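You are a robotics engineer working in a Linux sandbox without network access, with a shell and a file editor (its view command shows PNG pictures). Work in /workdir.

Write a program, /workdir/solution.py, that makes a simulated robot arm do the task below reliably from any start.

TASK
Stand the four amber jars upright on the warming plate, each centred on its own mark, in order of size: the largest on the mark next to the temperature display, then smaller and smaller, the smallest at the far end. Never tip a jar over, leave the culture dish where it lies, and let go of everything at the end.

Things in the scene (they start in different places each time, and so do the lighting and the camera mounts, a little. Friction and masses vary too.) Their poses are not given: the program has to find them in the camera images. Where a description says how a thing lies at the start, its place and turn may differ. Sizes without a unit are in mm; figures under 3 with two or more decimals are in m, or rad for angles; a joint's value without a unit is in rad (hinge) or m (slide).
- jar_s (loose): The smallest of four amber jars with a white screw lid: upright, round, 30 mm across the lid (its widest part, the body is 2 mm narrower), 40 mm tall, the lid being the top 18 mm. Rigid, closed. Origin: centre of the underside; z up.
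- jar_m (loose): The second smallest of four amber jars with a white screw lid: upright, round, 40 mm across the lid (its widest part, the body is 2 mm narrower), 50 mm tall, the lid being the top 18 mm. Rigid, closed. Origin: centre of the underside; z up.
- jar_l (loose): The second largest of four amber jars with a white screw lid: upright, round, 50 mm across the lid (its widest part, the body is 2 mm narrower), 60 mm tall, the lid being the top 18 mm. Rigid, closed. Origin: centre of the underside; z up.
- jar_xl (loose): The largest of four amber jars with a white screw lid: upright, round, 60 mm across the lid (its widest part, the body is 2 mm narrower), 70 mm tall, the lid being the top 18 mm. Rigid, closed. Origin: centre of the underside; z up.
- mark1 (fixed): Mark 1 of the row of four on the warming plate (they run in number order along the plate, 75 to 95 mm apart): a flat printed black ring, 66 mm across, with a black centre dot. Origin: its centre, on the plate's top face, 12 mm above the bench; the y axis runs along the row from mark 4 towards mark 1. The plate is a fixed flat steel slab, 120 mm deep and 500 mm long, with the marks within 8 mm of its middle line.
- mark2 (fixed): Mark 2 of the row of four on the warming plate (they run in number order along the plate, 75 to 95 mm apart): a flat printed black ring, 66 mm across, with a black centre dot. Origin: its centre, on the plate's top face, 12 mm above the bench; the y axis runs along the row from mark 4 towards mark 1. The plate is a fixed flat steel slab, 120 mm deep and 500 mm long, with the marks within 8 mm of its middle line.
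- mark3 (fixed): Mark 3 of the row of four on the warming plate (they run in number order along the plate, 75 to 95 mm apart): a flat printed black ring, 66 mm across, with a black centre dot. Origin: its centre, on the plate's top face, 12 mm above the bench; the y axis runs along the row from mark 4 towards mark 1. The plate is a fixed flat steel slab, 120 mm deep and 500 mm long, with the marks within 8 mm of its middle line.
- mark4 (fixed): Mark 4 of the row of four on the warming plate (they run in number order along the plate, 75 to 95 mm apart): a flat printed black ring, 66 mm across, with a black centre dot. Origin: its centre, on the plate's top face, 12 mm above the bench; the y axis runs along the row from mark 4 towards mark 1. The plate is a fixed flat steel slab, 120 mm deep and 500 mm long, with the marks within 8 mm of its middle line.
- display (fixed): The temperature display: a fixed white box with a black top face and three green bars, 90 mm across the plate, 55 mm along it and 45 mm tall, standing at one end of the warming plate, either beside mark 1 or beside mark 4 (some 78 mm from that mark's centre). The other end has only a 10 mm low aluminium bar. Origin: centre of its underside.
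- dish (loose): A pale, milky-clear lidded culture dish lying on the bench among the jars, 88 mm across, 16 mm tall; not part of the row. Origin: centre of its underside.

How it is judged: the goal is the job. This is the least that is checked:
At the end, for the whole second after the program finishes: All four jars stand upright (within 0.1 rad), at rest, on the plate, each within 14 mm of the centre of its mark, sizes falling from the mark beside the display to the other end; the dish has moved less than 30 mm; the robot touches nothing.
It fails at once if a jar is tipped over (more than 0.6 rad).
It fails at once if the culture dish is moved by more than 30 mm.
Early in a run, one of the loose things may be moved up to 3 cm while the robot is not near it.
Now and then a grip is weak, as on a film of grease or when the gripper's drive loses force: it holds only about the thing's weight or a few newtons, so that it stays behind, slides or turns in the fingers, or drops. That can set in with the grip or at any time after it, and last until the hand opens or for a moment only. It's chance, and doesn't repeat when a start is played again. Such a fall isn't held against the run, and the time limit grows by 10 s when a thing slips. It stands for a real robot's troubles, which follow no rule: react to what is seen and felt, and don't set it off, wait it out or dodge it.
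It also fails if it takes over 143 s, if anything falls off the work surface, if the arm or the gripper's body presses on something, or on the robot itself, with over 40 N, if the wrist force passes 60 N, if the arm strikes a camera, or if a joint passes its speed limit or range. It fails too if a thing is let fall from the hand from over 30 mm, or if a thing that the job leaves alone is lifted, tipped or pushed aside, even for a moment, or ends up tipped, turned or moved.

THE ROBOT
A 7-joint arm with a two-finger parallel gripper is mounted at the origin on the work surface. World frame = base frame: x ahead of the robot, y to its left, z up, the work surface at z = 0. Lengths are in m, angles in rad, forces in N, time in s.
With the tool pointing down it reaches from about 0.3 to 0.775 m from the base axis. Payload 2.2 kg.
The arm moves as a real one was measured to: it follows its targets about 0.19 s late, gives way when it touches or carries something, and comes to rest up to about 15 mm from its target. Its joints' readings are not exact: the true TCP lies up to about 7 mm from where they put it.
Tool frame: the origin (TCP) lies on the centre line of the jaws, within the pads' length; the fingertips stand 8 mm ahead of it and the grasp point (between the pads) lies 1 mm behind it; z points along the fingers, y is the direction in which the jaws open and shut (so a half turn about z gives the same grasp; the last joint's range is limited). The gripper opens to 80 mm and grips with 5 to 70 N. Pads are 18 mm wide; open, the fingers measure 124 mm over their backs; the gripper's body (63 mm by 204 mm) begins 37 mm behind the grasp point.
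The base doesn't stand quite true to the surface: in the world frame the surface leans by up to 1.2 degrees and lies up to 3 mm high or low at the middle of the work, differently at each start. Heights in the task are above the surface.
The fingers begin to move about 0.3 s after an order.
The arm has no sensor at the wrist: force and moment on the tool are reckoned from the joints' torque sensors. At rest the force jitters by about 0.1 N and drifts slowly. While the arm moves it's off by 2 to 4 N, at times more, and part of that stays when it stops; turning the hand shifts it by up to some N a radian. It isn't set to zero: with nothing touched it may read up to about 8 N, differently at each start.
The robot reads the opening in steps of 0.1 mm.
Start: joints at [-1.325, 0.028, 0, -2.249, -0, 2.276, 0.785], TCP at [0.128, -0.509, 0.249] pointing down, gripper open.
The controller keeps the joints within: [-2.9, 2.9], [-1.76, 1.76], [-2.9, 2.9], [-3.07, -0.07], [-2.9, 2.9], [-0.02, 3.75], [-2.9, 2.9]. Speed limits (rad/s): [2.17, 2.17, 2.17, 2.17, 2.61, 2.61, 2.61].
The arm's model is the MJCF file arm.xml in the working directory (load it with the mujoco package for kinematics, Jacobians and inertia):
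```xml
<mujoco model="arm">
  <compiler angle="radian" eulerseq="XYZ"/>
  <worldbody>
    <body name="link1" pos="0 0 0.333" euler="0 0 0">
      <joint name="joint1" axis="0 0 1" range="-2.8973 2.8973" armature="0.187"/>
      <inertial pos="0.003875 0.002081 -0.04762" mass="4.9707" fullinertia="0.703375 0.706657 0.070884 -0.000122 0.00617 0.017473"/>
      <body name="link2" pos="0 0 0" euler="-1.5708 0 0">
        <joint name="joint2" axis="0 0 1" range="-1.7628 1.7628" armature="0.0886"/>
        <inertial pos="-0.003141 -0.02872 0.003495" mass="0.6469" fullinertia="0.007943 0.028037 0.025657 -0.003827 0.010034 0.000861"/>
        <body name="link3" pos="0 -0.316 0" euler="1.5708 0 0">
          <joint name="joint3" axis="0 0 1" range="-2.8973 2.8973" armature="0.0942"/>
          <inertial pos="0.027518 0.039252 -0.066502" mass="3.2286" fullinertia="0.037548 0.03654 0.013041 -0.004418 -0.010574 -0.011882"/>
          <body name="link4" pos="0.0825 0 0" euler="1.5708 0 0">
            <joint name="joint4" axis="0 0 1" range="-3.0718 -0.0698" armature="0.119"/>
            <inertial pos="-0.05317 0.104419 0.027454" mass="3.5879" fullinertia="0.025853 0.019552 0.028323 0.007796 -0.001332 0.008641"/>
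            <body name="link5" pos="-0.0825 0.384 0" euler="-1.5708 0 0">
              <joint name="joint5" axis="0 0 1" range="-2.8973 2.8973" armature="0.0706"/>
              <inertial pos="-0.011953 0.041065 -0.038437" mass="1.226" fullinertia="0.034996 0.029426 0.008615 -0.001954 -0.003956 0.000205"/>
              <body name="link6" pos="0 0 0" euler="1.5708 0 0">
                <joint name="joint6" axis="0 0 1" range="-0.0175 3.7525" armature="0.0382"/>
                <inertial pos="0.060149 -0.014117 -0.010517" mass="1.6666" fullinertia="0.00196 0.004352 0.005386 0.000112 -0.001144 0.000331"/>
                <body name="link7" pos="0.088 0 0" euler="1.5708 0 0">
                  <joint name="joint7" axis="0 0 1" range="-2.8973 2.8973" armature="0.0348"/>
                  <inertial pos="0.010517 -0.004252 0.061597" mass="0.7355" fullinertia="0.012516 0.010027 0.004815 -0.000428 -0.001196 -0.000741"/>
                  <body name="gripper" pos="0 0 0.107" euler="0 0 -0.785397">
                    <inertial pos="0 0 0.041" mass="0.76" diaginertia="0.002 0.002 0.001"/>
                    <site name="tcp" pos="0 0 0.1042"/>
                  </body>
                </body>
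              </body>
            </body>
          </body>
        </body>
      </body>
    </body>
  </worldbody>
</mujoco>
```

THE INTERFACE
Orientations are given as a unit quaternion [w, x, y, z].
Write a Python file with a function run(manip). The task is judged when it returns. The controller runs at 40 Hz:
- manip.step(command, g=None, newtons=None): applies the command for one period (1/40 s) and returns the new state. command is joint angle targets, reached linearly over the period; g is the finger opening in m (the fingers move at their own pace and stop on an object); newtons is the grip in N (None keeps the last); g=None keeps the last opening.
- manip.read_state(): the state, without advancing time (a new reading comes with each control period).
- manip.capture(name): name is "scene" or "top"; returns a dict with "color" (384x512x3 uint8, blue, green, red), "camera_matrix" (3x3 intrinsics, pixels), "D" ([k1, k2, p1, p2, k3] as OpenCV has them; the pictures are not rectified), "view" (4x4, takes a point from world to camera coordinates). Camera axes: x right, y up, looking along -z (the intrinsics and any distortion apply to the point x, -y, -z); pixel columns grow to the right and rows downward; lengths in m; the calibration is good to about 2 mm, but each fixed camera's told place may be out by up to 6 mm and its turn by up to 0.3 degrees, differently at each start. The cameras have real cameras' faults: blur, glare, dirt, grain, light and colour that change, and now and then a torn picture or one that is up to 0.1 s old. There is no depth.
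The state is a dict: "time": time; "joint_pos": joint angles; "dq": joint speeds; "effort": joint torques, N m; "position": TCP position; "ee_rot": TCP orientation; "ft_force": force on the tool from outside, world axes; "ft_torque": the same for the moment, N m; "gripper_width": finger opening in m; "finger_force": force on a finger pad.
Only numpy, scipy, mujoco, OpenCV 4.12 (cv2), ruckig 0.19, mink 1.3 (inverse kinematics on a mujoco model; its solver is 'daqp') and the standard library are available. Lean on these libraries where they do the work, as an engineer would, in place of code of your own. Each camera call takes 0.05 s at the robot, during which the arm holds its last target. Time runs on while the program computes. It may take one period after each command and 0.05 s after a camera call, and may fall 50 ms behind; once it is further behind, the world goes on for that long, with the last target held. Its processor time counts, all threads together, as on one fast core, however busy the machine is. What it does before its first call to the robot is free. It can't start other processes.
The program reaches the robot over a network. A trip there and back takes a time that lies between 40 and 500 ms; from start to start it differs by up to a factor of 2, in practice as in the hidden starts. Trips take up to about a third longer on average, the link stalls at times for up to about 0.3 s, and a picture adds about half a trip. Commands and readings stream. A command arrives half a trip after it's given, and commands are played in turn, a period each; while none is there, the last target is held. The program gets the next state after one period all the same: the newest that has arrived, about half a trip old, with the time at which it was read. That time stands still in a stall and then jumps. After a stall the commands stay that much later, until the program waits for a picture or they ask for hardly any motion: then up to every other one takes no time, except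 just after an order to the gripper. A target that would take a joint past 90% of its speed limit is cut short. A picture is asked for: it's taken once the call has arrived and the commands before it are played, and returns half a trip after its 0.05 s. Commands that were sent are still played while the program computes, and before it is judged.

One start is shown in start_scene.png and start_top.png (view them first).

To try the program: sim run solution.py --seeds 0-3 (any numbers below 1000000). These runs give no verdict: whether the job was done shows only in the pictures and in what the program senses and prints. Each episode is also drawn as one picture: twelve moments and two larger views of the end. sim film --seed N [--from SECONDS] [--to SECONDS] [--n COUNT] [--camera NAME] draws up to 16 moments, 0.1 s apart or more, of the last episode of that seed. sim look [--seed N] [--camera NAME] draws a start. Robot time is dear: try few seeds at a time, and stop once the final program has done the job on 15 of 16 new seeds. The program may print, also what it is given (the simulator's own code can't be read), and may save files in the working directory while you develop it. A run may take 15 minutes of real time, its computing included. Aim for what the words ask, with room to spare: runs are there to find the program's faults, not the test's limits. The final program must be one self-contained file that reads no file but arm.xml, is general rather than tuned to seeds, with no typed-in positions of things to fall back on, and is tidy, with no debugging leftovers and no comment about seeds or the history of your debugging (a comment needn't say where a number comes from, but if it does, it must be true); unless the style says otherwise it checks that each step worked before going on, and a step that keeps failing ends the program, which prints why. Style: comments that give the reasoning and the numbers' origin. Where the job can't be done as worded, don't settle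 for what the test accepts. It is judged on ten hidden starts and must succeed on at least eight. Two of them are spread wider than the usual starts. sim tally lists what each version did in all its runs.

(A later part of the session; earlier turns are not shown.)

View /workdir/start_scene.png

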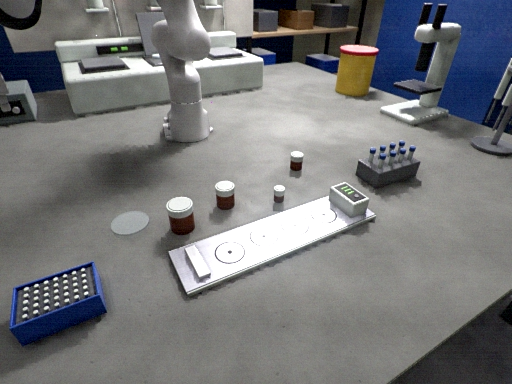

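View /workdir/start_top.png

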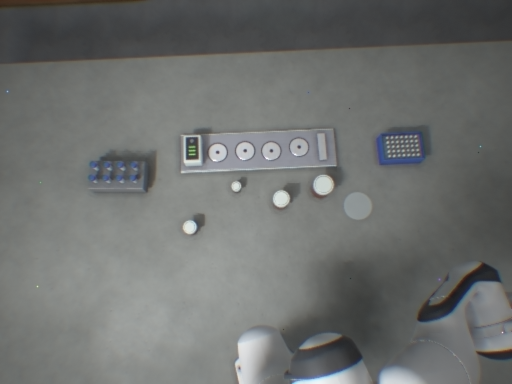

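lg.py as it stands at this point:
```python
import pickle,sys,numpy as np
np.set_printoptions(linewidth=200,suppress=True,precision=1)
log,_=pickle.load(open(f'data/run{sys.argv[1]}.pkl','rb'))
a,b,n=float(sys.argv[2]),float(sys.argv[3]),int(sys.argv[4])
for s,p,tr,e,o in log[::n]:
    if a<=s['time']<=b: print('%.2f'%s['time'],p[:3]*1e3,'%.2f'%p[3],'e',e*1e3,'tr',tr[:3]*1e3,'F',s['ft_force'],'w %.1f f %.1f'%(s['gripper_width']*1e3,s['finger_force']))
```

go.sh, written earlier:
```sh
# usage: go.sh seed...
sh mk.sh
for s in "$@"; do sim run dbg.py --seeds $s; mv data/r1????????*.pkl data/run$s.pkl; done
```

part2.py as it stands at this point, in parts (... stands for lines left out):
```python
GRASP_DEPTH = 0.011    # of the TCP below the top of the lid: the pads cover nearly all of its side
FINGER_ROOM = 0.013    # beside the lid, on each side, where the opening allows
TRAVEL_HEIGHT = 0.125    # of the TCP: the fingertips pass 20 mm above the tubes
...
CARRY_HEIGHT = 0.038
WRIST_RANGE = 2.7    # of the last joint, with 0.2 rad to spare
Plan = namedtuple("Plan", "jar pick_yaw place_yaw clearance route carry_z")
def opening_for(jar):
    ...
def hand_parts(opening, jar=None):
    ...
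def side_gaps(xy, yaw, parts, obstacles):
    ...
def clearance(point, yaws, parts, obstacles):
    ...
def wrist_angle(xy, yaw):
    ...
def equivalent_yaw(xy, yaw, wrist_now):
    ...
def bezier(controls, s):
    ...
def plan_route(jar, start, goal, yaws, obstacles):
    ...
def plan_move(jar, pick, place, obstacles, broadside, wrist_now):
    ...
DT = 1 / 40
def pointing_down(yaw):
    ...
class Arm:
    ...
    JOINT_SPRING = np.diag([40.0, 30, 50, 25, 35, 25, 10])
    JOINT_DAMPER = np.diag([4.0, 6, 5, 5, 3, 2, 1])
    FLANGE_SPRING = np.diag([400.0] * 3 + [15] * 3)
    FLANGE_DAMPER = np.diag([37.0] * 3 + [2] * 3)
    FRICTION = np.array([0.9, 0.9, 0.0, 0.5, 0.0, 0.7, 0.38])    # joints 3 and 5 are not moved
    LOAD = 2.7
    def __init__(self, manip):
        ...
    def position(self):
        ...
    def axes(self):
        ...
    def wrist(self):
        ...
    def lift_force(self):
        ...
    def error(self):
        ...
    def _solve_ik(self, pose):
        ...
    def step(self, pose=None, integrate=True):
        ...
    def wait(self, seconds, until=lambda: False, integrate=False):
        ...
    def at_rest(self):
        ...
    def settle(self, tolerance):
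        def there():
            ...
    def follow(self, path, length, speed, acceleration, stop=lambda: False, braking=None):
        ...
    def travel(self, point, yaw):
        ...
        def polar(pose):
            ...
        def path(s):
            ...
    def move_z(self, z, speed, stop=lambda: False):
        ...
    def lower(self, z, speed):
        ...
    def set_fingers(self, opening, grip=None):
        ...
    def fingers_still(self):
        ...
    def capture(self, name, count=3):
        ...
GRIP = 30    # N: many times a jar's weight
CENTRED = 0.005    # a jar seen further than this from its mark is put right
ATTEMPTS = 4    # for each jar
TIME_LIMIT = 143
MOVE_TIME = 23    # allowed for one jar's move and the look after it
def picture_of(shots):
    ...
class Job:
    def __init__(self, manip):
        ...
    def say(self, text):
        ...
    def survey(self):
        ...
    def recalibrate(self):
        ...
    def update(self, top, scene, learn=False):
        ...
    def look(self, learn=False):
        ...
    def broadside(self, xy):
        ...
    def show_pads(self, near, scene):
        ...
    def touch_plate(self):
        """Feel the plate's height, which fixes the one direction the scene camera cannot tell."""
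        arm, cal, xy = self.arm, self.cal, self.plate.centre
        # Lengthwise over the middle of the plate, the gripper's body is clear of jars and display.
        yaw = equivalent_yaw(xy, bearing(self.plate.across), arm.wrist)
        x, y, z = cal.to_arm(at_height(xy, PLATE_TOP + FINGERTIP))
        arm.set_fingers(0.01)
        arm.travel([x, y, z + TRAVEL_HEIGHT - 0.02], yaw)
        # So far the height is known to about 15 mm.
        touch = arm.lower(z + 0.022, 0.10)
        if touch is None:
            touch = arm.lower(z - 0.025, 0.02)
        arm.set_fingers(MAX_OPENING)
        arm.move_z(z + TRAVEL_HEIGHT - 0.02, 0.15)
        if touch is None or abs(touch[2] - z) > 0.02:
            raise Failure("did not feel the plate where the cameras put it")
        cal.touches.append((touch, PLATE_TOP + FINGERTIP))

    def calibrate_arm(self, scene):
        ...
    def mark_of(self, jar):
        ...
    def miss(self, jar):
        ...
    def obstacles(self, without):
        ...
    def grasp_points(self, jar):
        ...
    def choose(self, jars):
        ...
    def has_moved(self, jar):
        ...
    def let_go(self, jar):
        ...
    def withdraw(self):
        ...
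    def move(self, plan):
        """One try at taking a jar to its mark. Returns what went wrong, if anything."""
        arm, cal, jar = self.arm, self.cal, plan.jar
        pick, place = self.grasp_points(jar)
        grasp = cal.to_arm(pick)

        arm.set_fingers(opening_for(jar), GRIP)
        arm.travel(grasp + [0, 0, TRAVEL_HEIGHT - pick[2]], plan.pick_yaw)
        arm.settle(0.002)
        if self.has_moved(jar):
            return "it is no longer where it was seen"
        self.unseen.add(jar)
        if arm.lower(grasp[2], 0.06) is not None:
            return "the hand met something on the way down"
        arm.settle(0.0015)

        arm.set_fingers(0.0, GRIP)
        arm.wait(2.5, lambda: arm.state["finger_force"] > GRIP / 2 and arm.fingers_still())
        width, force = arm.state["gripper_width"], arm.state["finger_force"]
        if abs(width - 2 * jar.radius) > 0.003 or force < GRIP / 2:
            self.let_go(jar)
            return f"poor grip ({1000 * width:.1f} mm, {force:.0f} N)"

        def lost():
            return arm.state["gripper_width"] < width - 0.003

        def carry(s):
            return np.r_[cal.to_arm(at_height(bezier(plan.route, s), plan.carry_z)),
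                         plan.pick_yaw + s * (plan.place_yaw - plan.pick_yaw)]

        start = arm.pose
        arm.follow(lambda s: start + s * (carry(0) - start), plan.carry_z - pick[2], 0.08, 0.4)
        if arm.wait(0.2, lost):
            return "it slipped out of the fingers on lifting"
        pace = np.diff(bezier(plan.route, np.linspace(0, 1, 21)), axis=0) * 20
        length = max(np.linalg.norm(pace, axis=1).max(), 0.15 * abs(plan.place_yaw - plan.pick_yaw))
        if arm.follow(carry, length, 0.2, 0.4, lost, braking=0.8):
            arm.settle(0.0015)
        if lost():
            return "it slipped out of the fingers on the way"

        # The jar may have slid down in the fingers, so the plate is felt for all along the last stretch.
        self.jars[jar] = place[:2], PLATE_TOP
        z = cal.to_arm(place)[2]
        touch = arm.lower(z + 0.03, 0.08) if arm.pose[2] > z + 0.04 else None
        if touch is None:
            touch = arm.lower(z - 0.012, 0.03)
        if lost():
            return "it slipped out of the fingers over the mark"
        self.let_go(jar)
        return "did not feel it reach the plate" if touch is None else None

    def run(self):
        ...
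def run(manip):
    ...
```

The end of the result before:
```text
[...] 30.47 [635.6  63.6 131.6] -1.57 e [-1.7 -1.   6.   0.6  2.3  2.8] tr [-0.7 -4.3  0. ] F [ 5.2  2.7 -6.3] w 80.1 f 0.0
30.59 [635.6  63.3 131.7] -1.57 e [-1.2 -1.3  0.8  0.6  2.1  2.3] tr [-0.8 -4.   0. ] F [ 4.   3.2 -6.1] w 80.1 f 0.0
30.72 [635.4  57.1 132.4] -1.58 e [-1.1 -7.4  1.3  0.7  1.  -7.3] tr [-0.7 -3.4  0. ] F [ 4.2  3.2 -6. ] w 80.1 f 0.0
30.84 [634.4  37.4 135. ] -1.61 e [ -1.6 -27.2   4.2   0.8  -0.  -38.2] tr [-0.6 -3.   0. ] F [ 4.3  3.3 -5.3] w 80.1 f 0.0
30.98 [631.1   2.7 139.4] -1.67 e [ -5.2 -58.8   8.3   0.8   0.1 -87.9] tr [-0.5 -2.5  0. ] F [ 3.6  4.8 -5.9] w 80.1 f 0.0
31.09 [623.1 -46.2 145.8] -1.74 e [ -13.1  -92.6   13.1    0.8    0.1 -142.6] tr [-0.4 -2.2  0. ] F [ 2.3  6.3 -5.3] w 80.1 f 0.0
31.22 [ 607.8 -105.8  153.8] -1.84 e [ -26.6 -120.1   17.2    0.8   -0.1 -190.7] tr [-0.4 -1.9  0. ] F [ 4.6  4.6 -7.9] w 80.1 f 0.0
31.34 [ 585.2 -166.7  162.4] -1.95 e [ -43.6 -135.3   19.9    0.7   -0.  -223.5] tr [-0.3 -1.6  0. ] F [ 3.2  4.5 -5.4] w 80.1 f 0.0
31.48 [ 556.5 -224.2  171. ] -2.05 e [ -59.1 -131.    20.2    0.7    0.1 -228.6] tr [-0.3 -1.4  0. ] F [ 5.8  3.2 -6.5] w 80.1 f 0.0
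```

```bash
cd /workdir; sed -i 's/touch = arm.lower(z - 0.012, 0.03)/touch = arm.lower(z - OVERTRAVEL, 0.03)/; s/touch = arm.lower(z - 0.025, 0.02)/touch = arm.lower(z - 0.015 - OVERTRAVEL, 0.02)/; s/^CENTRED = /OVERTRAVEL = 0.018    # the arm gives about 0.7 N per mm, so a touch takes some 10 mm of travel to feel\nCENTRED = /' part2.py; sh go.sh 3 6 11 12
```

```text
seed 3: ran (87.07 s, 1.56 s of it while the program computed)
  peaks (forces smoothed over 0.04 s; joint_speed as a share of its limit): {'wrist_N': 11.62, 'joint_speed': 0.53}
  printed:
              touch 34.9 above limit, err [-0.5  0.5 -1.2] w 9.9
      14.9 s  cal pads 3 misfit [ 0.4 -0.3  0.2  0.3 -0.2 -0.1  0. ] arm [-4.5  1.  -1.7  0.3  1.  -0.4] maxprior 1.5
      17.4 s    plan jar_xl at [421.  -47.1] yaw -0.65->-1.31 clear 15 foot 38 dish [401.5  83. ]
              touch 19.6 above limit, err [-0.2 -0.4 -1.4] w 59.5
      33.7 s  jar_xl: seen 1.5 mm from its mark
      33.7 s    plan jar_l at [ 514.3 -236.5] yaw -0.65->-1.57 clear 21 foot 53 dish [401.5  83. ]
              touch 19.4 above limit, err [ 1.  -0.6 -1.6] w 49.5
      51.2 s  jar_l: seen 0.9 mm from its mark
      51.2 s    plan jar_m at [412.4 291.3] yaw -0.92->-1.57 clear 23 foot 38 dish [401.5  83. ]
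              touch 19.3 above limit, err [-1.8 -0.3 -1.1] w 39.5
      67.3 s  jar_m: seen 2.9 mm from its mark
      67.3 s    plan jar_s at [ 538.3 -332.8] yaw -1.05->-1.05 clear 8 foot 38 dish [401.5  83. ]
              touch 19.5 above limit, err [-0.4 -0.4 -1.1] w 29.4
      85.4 s  jar_s: seen 3.2 mm from its mark
      85.4 s  done; distances from the marks, largest jar first: 1.5, 1.1, 3.1, 3.2 mm
    {'jar_xl': array([0.5, 1.4]), 'jar_l': array([-1.1, -0.2]), 'jar_m': array([2.7, 1.5]), 'jar_s': array([ 2.4, -2.2])}
seed 3 drawn, picture: /workdir/pics/film_20_3.png
1 run
seed 6: ran (88.98 s, 1.57 s of it while the program computed)
  peaks (forces smoothed over 0.04 s; joint_speed as a share of its limit): {'wrist_N': 10.08, 'joint_speed': 0.48}
  printed:
              touch 37.5 above limit, err [-0.7  0.1 -1.1] w 9.9
      14.8 s  cal pads 3 misfit [ 0.8 -0.3 -0.5  0.2  0.2 -0.   0.1] arm [-3.3  1.1 -3.3 -1.1  1.  -1.1] maxprior 1.1
      17.4 s    plan jar_xl at [579.8 328.5] yaw 1.70->1.57 clear 15 foot 38 dish [435.6 -94.4]
              touch 17.8 above limit, err [-0.9 -0.2 -1. ] w 59.5
      35.9 s  jar_xl: seen 1.0 mm from its mark
      35.9 s    plan jar_l at [ 502.5 -182.2] yaw 2.36->1.70 clear 27 foot 38 dish [435.6 -94.4]
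              touch 18.0 above limit, err [ 0.1  0.2 -1.5] w 49.4
      52.7 s  jar_l: seen 2.5 mm from its mark
      52.7 s    plan jar_m at [418.8  56.1] yaw 2.09->1.44 clear 19 foot 38 dish [435.6 -94.4]
              touch 16.7 above limit, err [-1.8 -1.  -1.1] w 39.3
      69.2 s  jar_m: seen 3.2 mm from its mark
      69.2 s    plan jar_s at [456.2 169.9] yaw 2.09->2.09 clear 26 foot 38 dish [435.6 -94.4]
      87.3 s  jar_s: did not feel it reach the plate; seen 97.3 mm from its mark
      87.3 s  stopped: no room for the hand to move jar_s
    {'jar_xl': array([1.1, 0.8]), 'jar_l': array([ -35.3, -158.6]), 'jar_m': array([11.8, 75.9]), 'jar_s': array([ 9. , 96.9])}
seed 6 drawn, picture: /workdir/pics/film_21_6.png
1 run
seed 11: ran (87.34 s, 1.55 s of it while the program computed)
  peaks (forces smoothed over 0.04 s; joint_speed as a share of its limit): {'wrist_N': 8.79, 'joint_speed': 0.47}
  printed:
              touch 35.2 above limit, err [-0.7  0.1 -1.1] w 9.9
      14.7 s  cal pads 3 misfit [ 0.6  0.4 -0.1 -0.  -0.1 -0.   0.2] arm [-4.9 -0.2 -1.3 -0.7  0.1 -0.9] maxprior 1.6
      17.0 s    plan jar_xl at [431.1 -66.1] yaw -0.65->-1.57 clear 15 foot 38 dish [409.9 151.2]
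              touch 17.7 above limit, err [-0.4  0.5 -1.4] w 59.5
      34.2 s  jar_xl: seen 3.8 mm from its mark
      34.2 s    plan jar_l at [532.1 140.2] yaw -1.05->-1.70 clear 19 foot 38 dish [409.9 151.2]
              touch 17.3 above limit, err [-2.1  0.6 -1.1] w 49.4
      51.2 s  jar_l: seen 1.4 mm from its mark
      51.2 s    plan jar_m at [ 387.4 -229.5] yaw -1.96->-1.96 clear 29 foot 38 dish [410.  150.6]
              touch 16.3 above limit, err [-1.6  0.7 -1.2] w 39.3
      68.4 s  jar_m: seen 0.2 mm from its mark
      68.4 s    plan jar_s at [ 368.6 -386.6] yaw -2.62->-1.83 clear 34 foot 38 dish [410.  150.6]
              touch 18.7 above limit, err [-2.  -0.5 -1.1] w 29.4
      85.7 s  jar_s: seen 0.7 mm from its mark
      85.7 s  done; distances from the marks, largest jar first: 3.8, 2.4, 1.0, 0.7 mm
    {'jar_xl': array([-3.5,  1.4]), 'jar_l': array([-2. ,  1.3]), 'jar_m': array([-0.9,  0.3]), 'jar_s': array([0.7, 0.1])}
seed 11 drawn, picture: /workdir/pics/film_22_11.png
1 run
seed 12: ran (88.93 s, 1.63 s of it while the program computed)
  peaks (forces smoothed over 0.04 s; joint_speed as a share of its limit): {'wrist_N': 11.33, 'joint_speed': 0.54}
  printed:
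              touch 38.6 above limit, err [-0.3  0.  -1.3] w 9.9
      15.8 s  cal pads 3 misfit [ 0.2 -0.4  0.1  0.1 -0.3  0.2  0.1] arm [-4.   0.7 -4.  -0.3 -0.5 -1.3] maxprior 2.2
      18.1 s    plan jar_xl at [ 485.2 -240. ] yaw 0.13->1.31 clear 15 foot 83 dish [455.  -21.9]
              touch 17.8 above limit, err [-1.7 -0.6 -1. ] w 59.5
      34.4 s  jar_xl: seen 1.8 mm from its mark
      34.4 s    plan jar_l at [508.2 339.9] yaw 1.83->1.83 clear 17 foot 38 dish [455.  -21.9]
              touch 18.4 above limit, err [-1.1 -0.1 -1. ] w 49.5
      52.0 s  jar_l: seen 1.7 mm from its mark
      52.0 s    plan jar_m at [560.3  32.5] yaw 2.88->1.70 clear 27 foot 38 dish [455.  -21.9]
              touch 18.2 above limit, err [-1.1 -0.7 -1.3] w 39.5
      68.6 s  jar_m: seen 2.4 mm from its mark
      68.6 s    plan jar_s at [ 424.5 -301.2] yaw 0.39->1.31 clear 27 foot 38 dish [455.  -22.5]
              touch 16.2 above limit, err [-1.7 -1.  -1.2] w 29.4
      87.3 s  jar_s: seen 2.3 mm from its mark
      87.3 s  done; distances from the marks, largest jar first: 1.9, 2.2, 2.4, 2.3 mm
    {'jar_xl': array([-1.2,  1.5]), 'jar_l': array([-1.8,  1.3]), 'jar_m': array([-0.9, -2.2]), 'jar_s': array([ 0.7, -2.2])}
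seed 12 drawn, picture: /workdir/pics/film_23_12.png
1 run
```

View /workdir/pics/film_21_6.png

```bash
cd /workdir; python lg.py 6 73 84.5 5; cat > last.py <<'E'
import pickle,sys,cv2,numpy as np
_,P=pickle.load(open(f'data/run{sys.argv[1]}.pkl','rb'))
t=float(sys.argv[2]) if len(sys.argv)>2 else 1e9
ims=[]
for c in('top','scene'):
    n,s,r=[p for p in P if p[0]==c and p[1]['time']<t and len(p[2])==3][-1]
    im=np.median([x['color'] for x in r],0).astype('u1')
    ims.append(cv2.resize(im[90:290,120:420] if c=='top' else im[130:330,120:420],None,fx=3.3,fy=3.3,interpolation=cv2.INTER_CUBIC))
cv2.imwrite('pics/z.png',np.hstack(ims))
E
python last.py 6
```

View /workdir/pics/z.png

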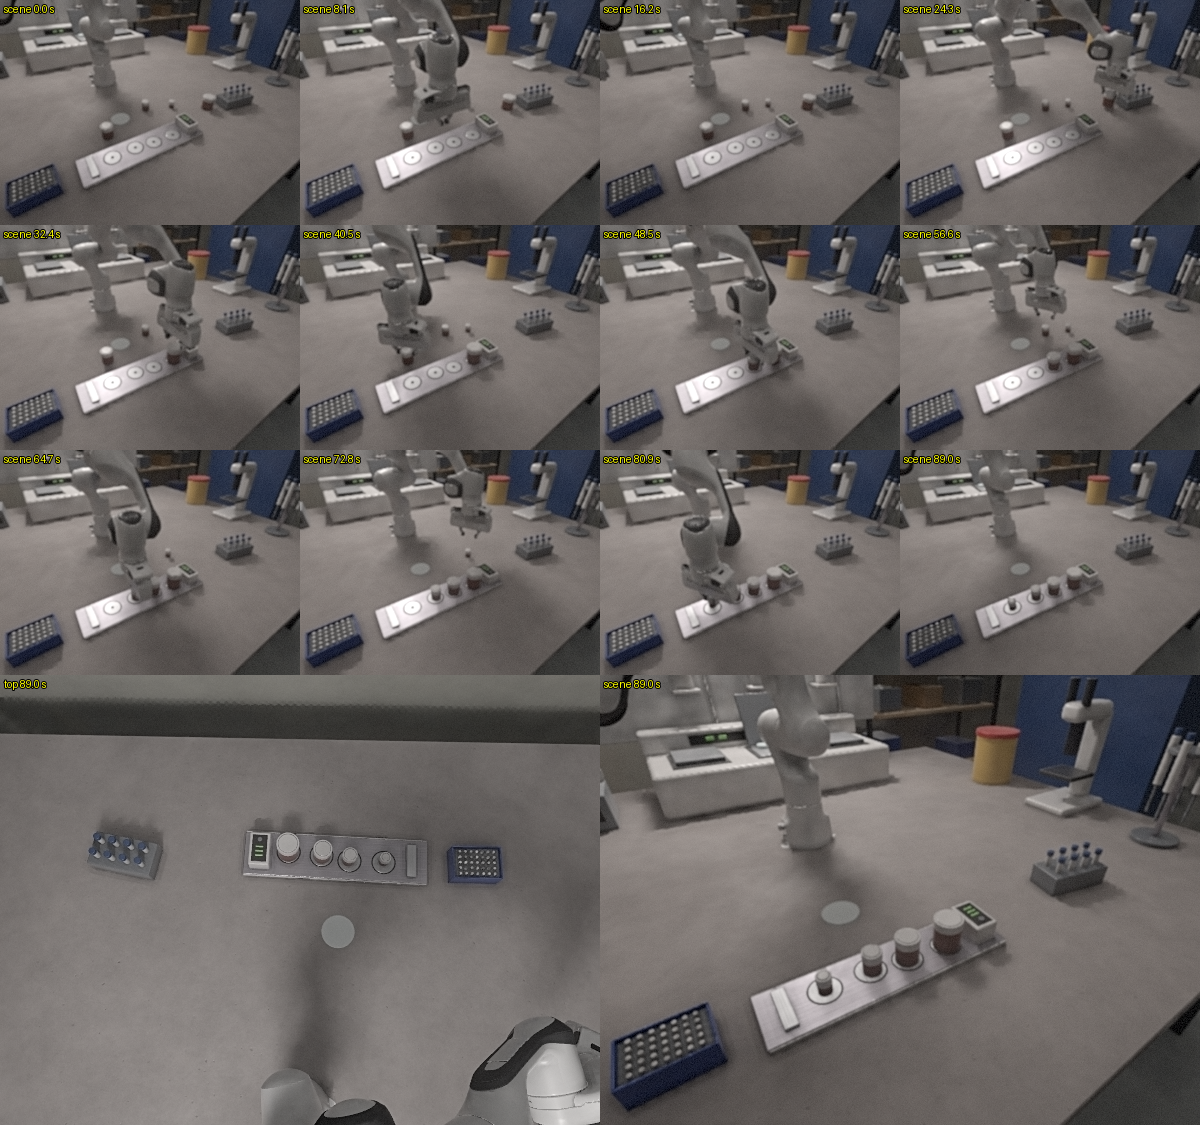

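```text
73.08 [459.8 169.9 117.8] 2.09 e [-0.  -1.  -8.1 -0.6  0.6 -2.7] tr [-1.7 -2.  -0.1] F [-2.  -0.3  1.8] w 56.0 f 0.0
73.22 [459.8 169.9 110.3] 2.09 e [ 0.5 -0.8 -7.5 -0.6  0.2 -2.7] tr [-1.7 -2.1 -0.1] F [-1.7  0.3  1.4] w 56.0 f 0.0
73.34 [459.8 169.9 102.8] 2.09 e [ 0.8 -0.7 -7.3 -0.3 -0.5 -2.7] tr [-1.5 -2.3 -0.1] F [-4.  -0.5  2. ] w 56.0 f 0.0
73.46 [459.8 169.9  95.3] 2.09 e [ 1.  -0.6 -8.4 -0.4 -0.3 -2.7] tr [-1.3 -2.5 -0.1] F [-3.4  0.2  1.2] w 56.0 f 0.0
73.59 [459.8 169.9  87.8] 2.09 e [ 1.3 -0.5 -8.5 -0.7  0.2 -2.7] tr [-1.  -2.6 -0.1] F [-2.8  0.4  1.5] w 56.0 f 0.0
73.71 [459.8 169.9  80.3] 2.09 e [ 1.7 -0.4 -9.1 -0.8  0.5 -2.7] tr [-0.6 -2.7 -0. ] F [-3.2  0.4  2.8] w 56.0 f 0.0
73.83 [459.8 169.9  72.8] 2.09 e [ 1.8 -0.3 -9.2 -0.8  0.4 -2.5] tr [-0.2 -2.8 -0. ] F [-4.4  1.1  1.6] w 56.0 f 0.0
73.97 [459.8 169.9  65.3] 2.09 e [ 1.3 -0.2 -8.8 -0.7  0.4 -2.1] tr [ 0.2 -2.9 -0. ] F [-4.8  1.3  1.7] w 56.0 f 0.0
74.05 [459.8 169.9  57.8] 2.09 e [  0.9  -0.2 -11.4  -0.6   0.3  -1.8] tr [ 0.5 -2.9 -0. ] F [-3.3  1.   1.3] w 56.0 f 0.0
74.22 [459.8 169.9  50.3] 2.09 e [ 0.3 -0.1 -8.9 -0.3  0.  -1.3] tr [ 0.5 -2.9 -0. ] F [-3.7  0.5  2.1] w 56.0 f 0.0
74.34 [459.8 169.9  42.8] 2.09 e [ -0.1  -0.1 -10.2   0.   -0.6  -1. ] tr [ 0.6 -3.  -0. ] F [-3.8  1.9  2.1] w 56.0 f 0.0
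74.46 [459.8 169.9  36.5] 2.09 e [ -0.4  -0.1 -10.9  -0.2  -0.1  -1. ] tr [ 0.5 -3.  -0. ] F [-4.7  1.8  1.7] w 56.0 f 0.0
74.59 [459.8 169.9  34.1] 2.09 e [-0.4 -0.1 -6.  -0.3  0.3 -0.9] tr [ 0.4 -3.  -0. ] F [-3.3  1.7  1.3] w 56.0 f 0.0
74.72 [459.8 169.9  33.9] 2.09 e [-0.2 -0.  -1.  -0.2  0.1 -0.9] tr [ 0.3 -3.  -0. ] F [-3.  -1.8  1.9] w 56.0 f 0.0
74.84 [459.8 169.9  33.9] 2.09 e [-0.3 -0.  -0.3 -0.2  0.3 -0.8] tr [ 0.3 -3.  -0. ] F [-2.3 -2.1  1.5] w 56.0 f 0.0
74.96 [459.8 169.9  33.9] 2.09 e [-0.5 -0.1 -0.4 -0.4  0.7 -0.8] tr [ 0.2 -3.  -0. ] F [-2.6 -2.1  1.2] w 56.0 f 0.0
75.08 [459.8 169.9  33.9] 2.09 e [-0.5 -0.1 -0.4 -0.3  0.7 -0.8] tr [ 0.2 -3.  -0. ] F [-2.6 -2.4  1.3] w 56.0 f 0.0
75.22 [459.8 169.9  33.9] 2.09 e [-0.5 -0.1 -0.4 -0.3  0.7 -0.8] tr [ 0.2 -3.  -0. ] F [-2.6 -2.4  1.1] w 56.0 f 0.0
75.34 [459.8 169.9  33.9] 2.09 e [-0.5 -0.1 -0.4 -0.3  0.7 -0.8] tr [ 0.2 -3.  -0. ] F [-2.7 -2.5  1.1] w 50.5 f 0.0
75.47 [459.8 169.9  33.9] 2.09 e [-0.5 -0.1 -0.4 -0.3  0.7 -0.8] tr [ 0.2 -3.  -0. ] F [-2.8 -2.3  1. ] w 38.6 f 0.0
75.59 [459.8 169.9  33.9] 2.09 e [-0.5 -0.1 -0.4 -0.3  0.7 -0.8] tr [ 0.2 -3.  -0. ] F [-2.9 -2.2  1.4] w 29.4 f 30.0
75.72 [459.8 169.9  33.9] 2.09 e [-0.5 -0.1 -0.4 -0.3  0.7 -0.8] tr [ 0.2 -3.  -0. ] F [-3.  -2.3  1.3] w 29.4 f 30.0
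75.83 [459.8 169.9  34.3] 2.09 e [-0.5 -0.1 -0.1 -0.3  0.7 -0.8] tr [ 0.2 -2.8 -0. ] F [-3.  -2.3  1.4] w 29.4 f 30.0
75.97 [459.8 169.9  37.7] 2.09 e [-0.5 -0.1  3.4 -0.3  0.7 -0.7] tr [ 0.2 -2.4 -0. ] F [-2.9 -2.3  1.3] w 29.4 f 30.0
76.09 [459.8 169.9  46. ] 2.09 e [-0.9 -0.2 10.4 -0.7  1.8 -0.8] tr [ 0.1 -2.  -0. ] F [-2.3 -1.8 -0.8] w 29.4 f 30.0
76.22 [459.9 169.8  55.9] 2.09 e [-1.7 -0.5 12.9 -0.4  0.7 -0.8] tr [ 0.1 -1.8 -0. ] F [-3.6  0.5 -1.1] w 29.4 f 30.0
76.34 [459.9 169.8  65.3] 2.09 e [-2.2 -0.8 11.  -0.6  1.4 -0.8] tr [ 0.1 -1.5 -0. ] F [-3.6 -0.8 -2. ] w 29.4 f 30.0
76.47 [459.9 169.8  70.8] 2.09 e [-2.2 -0.8  6.  -0.8  2.  -0.8] tr [ 0.1 -1.3 -0. ] F [-5.4 -0.5 -2.2] w 29.4 f 30.0
76.59 [459.9 169.8  71.9] 2.09 e [-2.  -0.7  0.6 -0.9  2.2 -0.8] tr [ 0.1 -1.1 -0. ] F [-2.8 -0.8 -0.7] w 29.4 f 30.0
76.72 [459.9 169.8  71.9] 2.09 e [-1.6 -0.6 -0.2 -0.6  1.6 -0.8] tr [ 0.1 -1.  -0. ] F [-3.4 -0.2 -0.9] w 29.4 f 30.0
76.84 [459.9 169.8  71.9] 2.09 e [-1.1 -0.4  0.1 -0.3  0.6 -0.8] tr [ 0.1 -0.8 -0. ] F [-2.5 -0.2 -0.9] w 29.4 f 30.0
76.96 [460.4 168.8  71.9] 2.09 e [-0.7 -1.4  0.2 -0.3  0.6 -0.8] tr [ 0.  -0.7 -0. ] F [-2.6 -0.4 -0.7] w 29.4 f 30.0
77.09 [462.7 163.5  71.9] 2.09 e [ 1.6 -6.6  0.1 -0.3  0.6 -0.6] tr [ 0.  -0.6 -0. ] F [-2.6  0.4 -0.6] w 29.4 f 30.0
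77.22 [467.2 152.4  71.9] 2.09 e [  4.7 -13.8   0.1  -0.3   0.6   5.3] tr [ 0.  -0.5 -0. ] F [-3.8 -0.3 -0.3] w 29.4 f 30.0
77.34 [473.3 135.5  71.9] 2.09 e [  6.8 -19.2   0.   -0.3   0.7   9.6] tr [ 0.  -0.4 -0. ] F [-3.8 -0.7  0.3] w 29.4 f 30.0
77.47 [480.2 113.9  71.8] 2.09 e [  7.3 -23.5  -0.5  -0.7   2.1  10.9] tr [ 0.  -0.4 -0. ] F [-4.2  2.8 -0.8] w 29.4 f 30.0
77.59 [486.4  90.8  71.8] 2.09 e [  6.2 -24.8  -1.   -0.8   3.   10.2] tr [ 0.  -0.3 -0. ] F [-3.2  1.5  0.1] w 29.4 f 30.0
77.71 [491.7  67.8  71.7] 2.09 e [  5.1 -25.9  -0.9  -0.7   3.2   8.4] tr [ 0.  -0.3 -0. ] F [-3.5  2.2  2.3] w 29.4 f 30.0
77.84 [496.2  45.1  71.7] 2.09 e [  3.9 -24.5  -0.5  -0.5   3.    5.7] tr [ 0.  -0.2 -0. ] F [-2.5  0.9  0.8] w 29.4 f 30.0
77.96 [500.2  22.6  71.6] 2.09 e [  3.7 -26.2  -0.2  -0.3   2.8   3.4] tr [ 0.  -0.2 -0. ] F [-3.3  1.7  0.4] w 29.4 f 30.0
78.08 [504.1   0.6  71.6] 2.09 e [  3.4 -26.   -0.2  -0.2   2.8   1.4] tr [ 0.  -0.2 -0. ] F [-2.2  1.8  0.8] w 29.4 f 30.0
78.21 [507.9 -21.1  71.6] 2.09 e [  3.3 -25.4  -0.2  -0.1   2.8   0.2] tr [ 0.  -0.2 -0. ] F [-3.8 -0.6 -0.2] w 29.4 f 30.0
78.34 [511.9 -42.2  71.5] 2.09 e [  3.3 -23.4  -0.3   0.    2.9  -0.5] tr [ 0.  -0.1 -0. ] F [-2.8 -0.5 -1.2] w 29.4 f 30.0
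78.47 [516.4 -62.8  71.5] 2.09 e [  3.8 -22.8  -0.4   0.2   2.9  -0.9] tr [ 0.  -0.1 -0. ] F [-1.8  0.6 -0.1] w 29.4 f 30.0
78.59 [521.6 -82.7  71.5] 2.09 e [  4.6 -22.2  -0.5   0.3   3.   -1. ] tr [ 0.  -0.1 -0. ] F [-3.3  2.4  0.9] w 29.4 f 30.0
78.72 [ 527.7 -101.9   71.4] 2.09 e [  5.6 -21.5  -0.5   0.4   3.   -1.1] tr [ 0.  -0.1 -0. ] F [-4.6  1.7  1.1] w 29.4 f 30.0
78.84 [ 535.  -120.4   71.4] 2.09 e [  6.9 -20.8  -0.6   0.5   3.1  -1. ] tr [ 0.  -0.1 -0. ] F [-5.4 -0.   1.6] w 29.4 f 30.0
78.97 [ 543.7 -138.1   71.4] 2.09 e [  8.5 -20.   -0.7   0.6   3.1  -0.9] tr [ 0.  -0.1 -0. ] F [-1.7 -0.3  1.9] w 29.4 f 30.0
79.08 [ 554.1 -154.9   71.3] 2.09 e [ 10.9 -20.2  -0.8   0.7   3.2  -0.8] tr [ 0.  -0.1 -0. ] F [-3.7 -0.4 -1.3] w 29.4 f 30.0
79.22 [ 566.4 -170.7   71.3] 2.09 e [ 12.3 -18.1  -1.    0.8   3.3  -0.7] tr [ 0. -0. -0.] F [-4.1  0.7  0.6] w 29.4 f 30.0
79.34 [ 580.8 -185.5   71.2] 2.09 e [ 14.6 -17.1  -1.2   0.9   3.4  -0.6] tr [ 0. -0. -0.] F [-5.4  0.1 -0.1] w 29.4 f 30.0
79.47 [ 596.9 -198.7   71.1] 2.09 e [ 16.6 -15.5  -1.3   1.    3.5  -0.5] tr [ 0. -0. -0.] F [-5.8 -0.7 -0.5] w 29.4 f 30.0
79.59 [ 612.  -208.9   71.1] 2.09 e [ 15.5 -12.1  -1.5   1.1   3.7  -0.4] tr [ 0. -0. -0.] F [-4.7 -0.1  0.8] w 29.4 f 30.0
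79.72 [ 623.5 -215.5   71. ] 2.09 e [11.3 -8.  -1.4  1.1  3.6 -0.4] tr [ 0. -0. -0.] F [-3.5  0.7  0.8] w 29.4 f 30.0
79.83 [ 630.1 -218.9   71. ] 2.09 e [ 6.8 -5.  -1.2  1.   3.2 -0.4] tr [ 0. -0. -0.] F [-5.   0.2  1.4] w 29.4 f 30.0
79.97 [ 632.  -219.8   71. ] 2.09 e [ 1.3 -2.2 -0.9  0.7  2.5 -0.4] tr [ 0. -0. -0.] F [-4.   0.9  1.1] w 29.4 f 30.0
80.09 [ 632.1 -219.9   71. ] 2.09 e [-0.3 -1.3 -0.8  0.5  1.8 -0.4] tr [ 0. -0. -0.] F [-3.7  1.8  1.4] w 29.4 f 30.0
80.22 [ 632.1 -219.9   69.9] 2.09 e [-0.2 -1.3 -1.9  0.4  1.5 -0.3] tr [ 0. -0. -0.] F [-4.2  2.   1.4] w 29.4 f 30.0
80.34 [ 632.1 -219.9   66.4] 2.09 e [-0.  -1.2 -4.8  0.1  0.8 -0.2] tr [ 0. -0. -0.] F [-3.6  2.   2.3] w 29.4 f 30.0
80.47 [ 632.1 -219.9   62.7] 2.09 e [ 0.4 -1.3 -5.3 -0.6 -1.4  0. ] tr [ 0.1 -0.3 -0. ] F [-2.8  0.4  3.3] w 29.4 f 30.0
80.58 [ 632.1 -219.9   58.9] 2.09 e [ 0.3 -1.1 -5.1 -0.2 -0.2  0.1] tr [ 0.1 -0.6 -0. ] F [-3.2 -0.5  2.5] w 29.4 f 30.0
80.71 [ 632.1 -219.9   55.2] 2.09 e [ 0.2 -0.9 -4.9  0.   0.5  0.1] tr [ 0.2 -0.9 -0. ] F [-2.1 -1.2  2.3] w 29.4 f 30.0
80.84 [ 632.1 -219.9   51.4] 2.09 e [ 0.1 -0.6 -4.8  0.1  0.8  0.1] tr [ 0.3 -1.1 -0. ] F [-2.  -1.4  1.4] w 29.4 f 30.0
80.97 [ 632.1 -219.9   47.7] 2.09 e [ 0.1 -0.3 -4.9  0.2  0.8  0.1] tr [ 0.3 -1.2 -0. ] F [-3.3 -0.3  1.2] w 29.4 f 30.0
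81.09 [ 632.1 -219.9   43.9] 2.09 e [ 0.  -0.1 -5.   0.1  0.7  0.1] tr [ 0.3 -1.3 -0. ] F [-1.9  0.3 -0.2] w 29.4 f 30.0
81.22 [ 632.1 -219.9   40.2] 2.09 e [-0.   0.  -5.   0.   0.5  0.1] tr [ 0.3 -1.3 -0. ] F [-1.4 -0.6  1.2] w 29.4 f 30.0
81.33 [ 632.1 -219.9   38.7] 2.09 e [-0.8  0.4 -5.2  0.7  2.3  0.1] tr [ 0.3 -1.3 -0. ] F [-2.3  0.4  4.5] w 29.4 f 30.0
81.47 [ 632.1 -219.9   38.7] 2.09 e [-1.5  0.7 -5.4  1.1  3.7  0.1] tr [ 0.3 -1.3 -0. ] F [-1.7  0.9  1. ] w 29.4 f 30.0
81.58 [ 632.1 -219.9   38.7] 2.09 e [-1.5  0.6 -5.3  1.1  3.5  0.1] tr [ 0.3 -1.3 -0. ] F [-2.   1.3  3.4] w 29.4 f 30.0
81.72 [ 632.1 -219.9   38. ] 2.09 e [-1.5  0.6 -5.9  1.1  3.5  0.1] tr [-0.1 -1.1 -0. ] F [-2.   1.2  3.4] w 29.4 f 30.0
81.83 [ 632.1 -219.9   34.9] 2.09 e [-1.5  0.6 -9.   1.1  3.4  0.1] tr [-0.4 -1.  -0. ] F [-2.4  1.3  4.8] w 29.4 f 30.0
81.97 [ 632.1 -219.9   31.1] 2.09 e [ -1.7   0.7 -12.6   1.3   4.2   0.1] tr [-0.8 -0.8 -0. ] F [-2.8  1.5  7.1] w 29.4 f 30.0
82.08 [ 632.1 -219.9   27.8] 2.09 e [ -2.2   0.9 -15.9   1.8   5.5   0.1] tr [-1.3 -0.6 -0. ] F [-1.9  2.4  8.1] w 29.4 f 30.0
82.22 [ 632.1 -219.9   27. ] 2.09 e [ -2.6   1.  -16.7   2.1   6.6   0.1] tr [-1.9 -0.4 -0. ] F [-1.7  2.2  9. ] w 29.4 f 30.0
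82.33 [ 632.1 -219.9   27. ] 2.09 e [ -2.6   1.  -16.7   2.2   6.6   0.1] tr [-2.5 -0.1 -0. ] F [-1.7  2.3  8.9] w 29.4 f 30.0
82.47 [ 632.1 -219.9   27. ] 2.09 e [ -2.6   1.  -16.7   2.2   6.6   0.1] tr [-3.   0.1 -0. ] F [-1.8  2.2  8.9] w 29.4 f 30.0
82.59 [ 632.1 -219.9   27. ] 2.09 e [ -2.6   1.  -16.7   2.2   6.6   0.1] tr [-3.   0.1 -0. ] F [-1.7  2.3  8.9] w 29.4 f 30.0
82.72 [ 632.1 -219.9   27. ] 2.09 e [ -2.6   1.  -16.7   2.1   6.5   0.1] tr [-3.   0.1 -0. ] F [-1.8  2.2  8.9] w 29.4 f 30.0
82.83 [ 632.1 -219.9   27. ] 2.09 e [ -2.5   1.  -16.5   2.1   6.3   0.1] tr [-3.   0.1 -0. ] F [-0.6  2.2  1.9] w 30.5 f 0.0
82.96 [ 632.1 -219.9   27. ] 2.09 e [ 0.1  0.1 -9.1 -0.8 -1.9  0.1] tr [-3.   0.1 -0. ] F [-1.3  1.7 -0.4] w 41.0 f 0.0
83.08 [ 632.1 -219.9   27. ] 2.09 e [ 2.2 -0.6 -1.5 -2.4 -6.6 -0. ] tr [-3.   0.1 -0. ] F [-2.2  1.2  1. ] w 53.0 f 0.0
83.21 [ 632.1 -219.9   27.3] 2.09 e [ 2.8 -0.9  1.4 -2.9 -7.9 -0. ] tr [-2.5 -0.1 -0. ] F [-1.7  0.9  1.2] w 55.7 f 0.0
83.34 [ 632.1 -219.9   30.8] 2.09 e [ 2.3 -0.7  4.5 -2.5 -6.8 -0. ] tr [-1.8 -0.3 -0. ] F [-2.1  0.9  1.3] w 56.0 f 0.0
83.47 [ 632.1 -219.9   39.8] 2.09 e [ 1.2 -0.3 11.4 -1.4 -3.7 -0. ] tr [-1.4 -0.4 -0. ] F [-2.5  0.  -0.4] w 56.0 f 0.0
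83.59 [ 632.1 -219.9   52. ] 2.09 e [-0.3  0.2 15.  -0.8 -1.8 -0. ] tr [-1.2 -0.4 -0. ] F [-2.3 -0.3 -1.7] w 56.0 f 0.0
83.72 [ 632.1 -219.9   64.5] 2.09 e [-1.4  0.6 13.7 -0.2 -0.3 -0. ] tr [-1.4 -0.3 -0. ] F [-3.2 -1.   0.2] w 56.0 f 0.0
83.84 [ 632.1 -219.9   77. ] 2.09 e [-1.8  0.7 12.6  0.1  0.8 -0. ] tr [-1.8 -0.2 -0. ] F [-2.4 -0.1 -1.2] w 56.0 f 0.0
83.97 [ 632.1 -219.9   89.5] 2.09 e [-1.5  0.7 12.8  0.2  0.9 -0. ] tr [-2.2  0.  -0. ] F [-2.3 -1.4 -0.5] w 56.0 f 0.0
84.09 [ 632.1 -219.9  102. ] 2.09 e [-1.1  0.5 13.4  0.1  0.6 -0. ] tr [-2.5  0.2 -0. ] F [-1.5 -0.3  0.7] w 56.0 f 0.0
84.22 [ 632.1 -219.9  114.3] 2.09 e [-0.7  0.4 13.6 -0.   0.2 -0. ] tr [-2.8  0.3 -0. ] F [-1.8 -0.8 -1.6] w 56.0 f 0.0
84.34 [ 632.1 -219.9  124.1] 2.09 e [-0.4  0.3 10.9 -0.1  0.  -0. ] tr [-2.9  0.4 -0. ] F [-2.   0.1 -2. ] w 56.0 f 0.0
84.47 [ 632.1 -219.9  128.4] 2.09 e [-0.1  0.2  4.3 -0.1 -0.  -0. ] tr [-3.   0.4 -0. ] F [-3.   0.1  0.1] w 56.0 f 0.0
```

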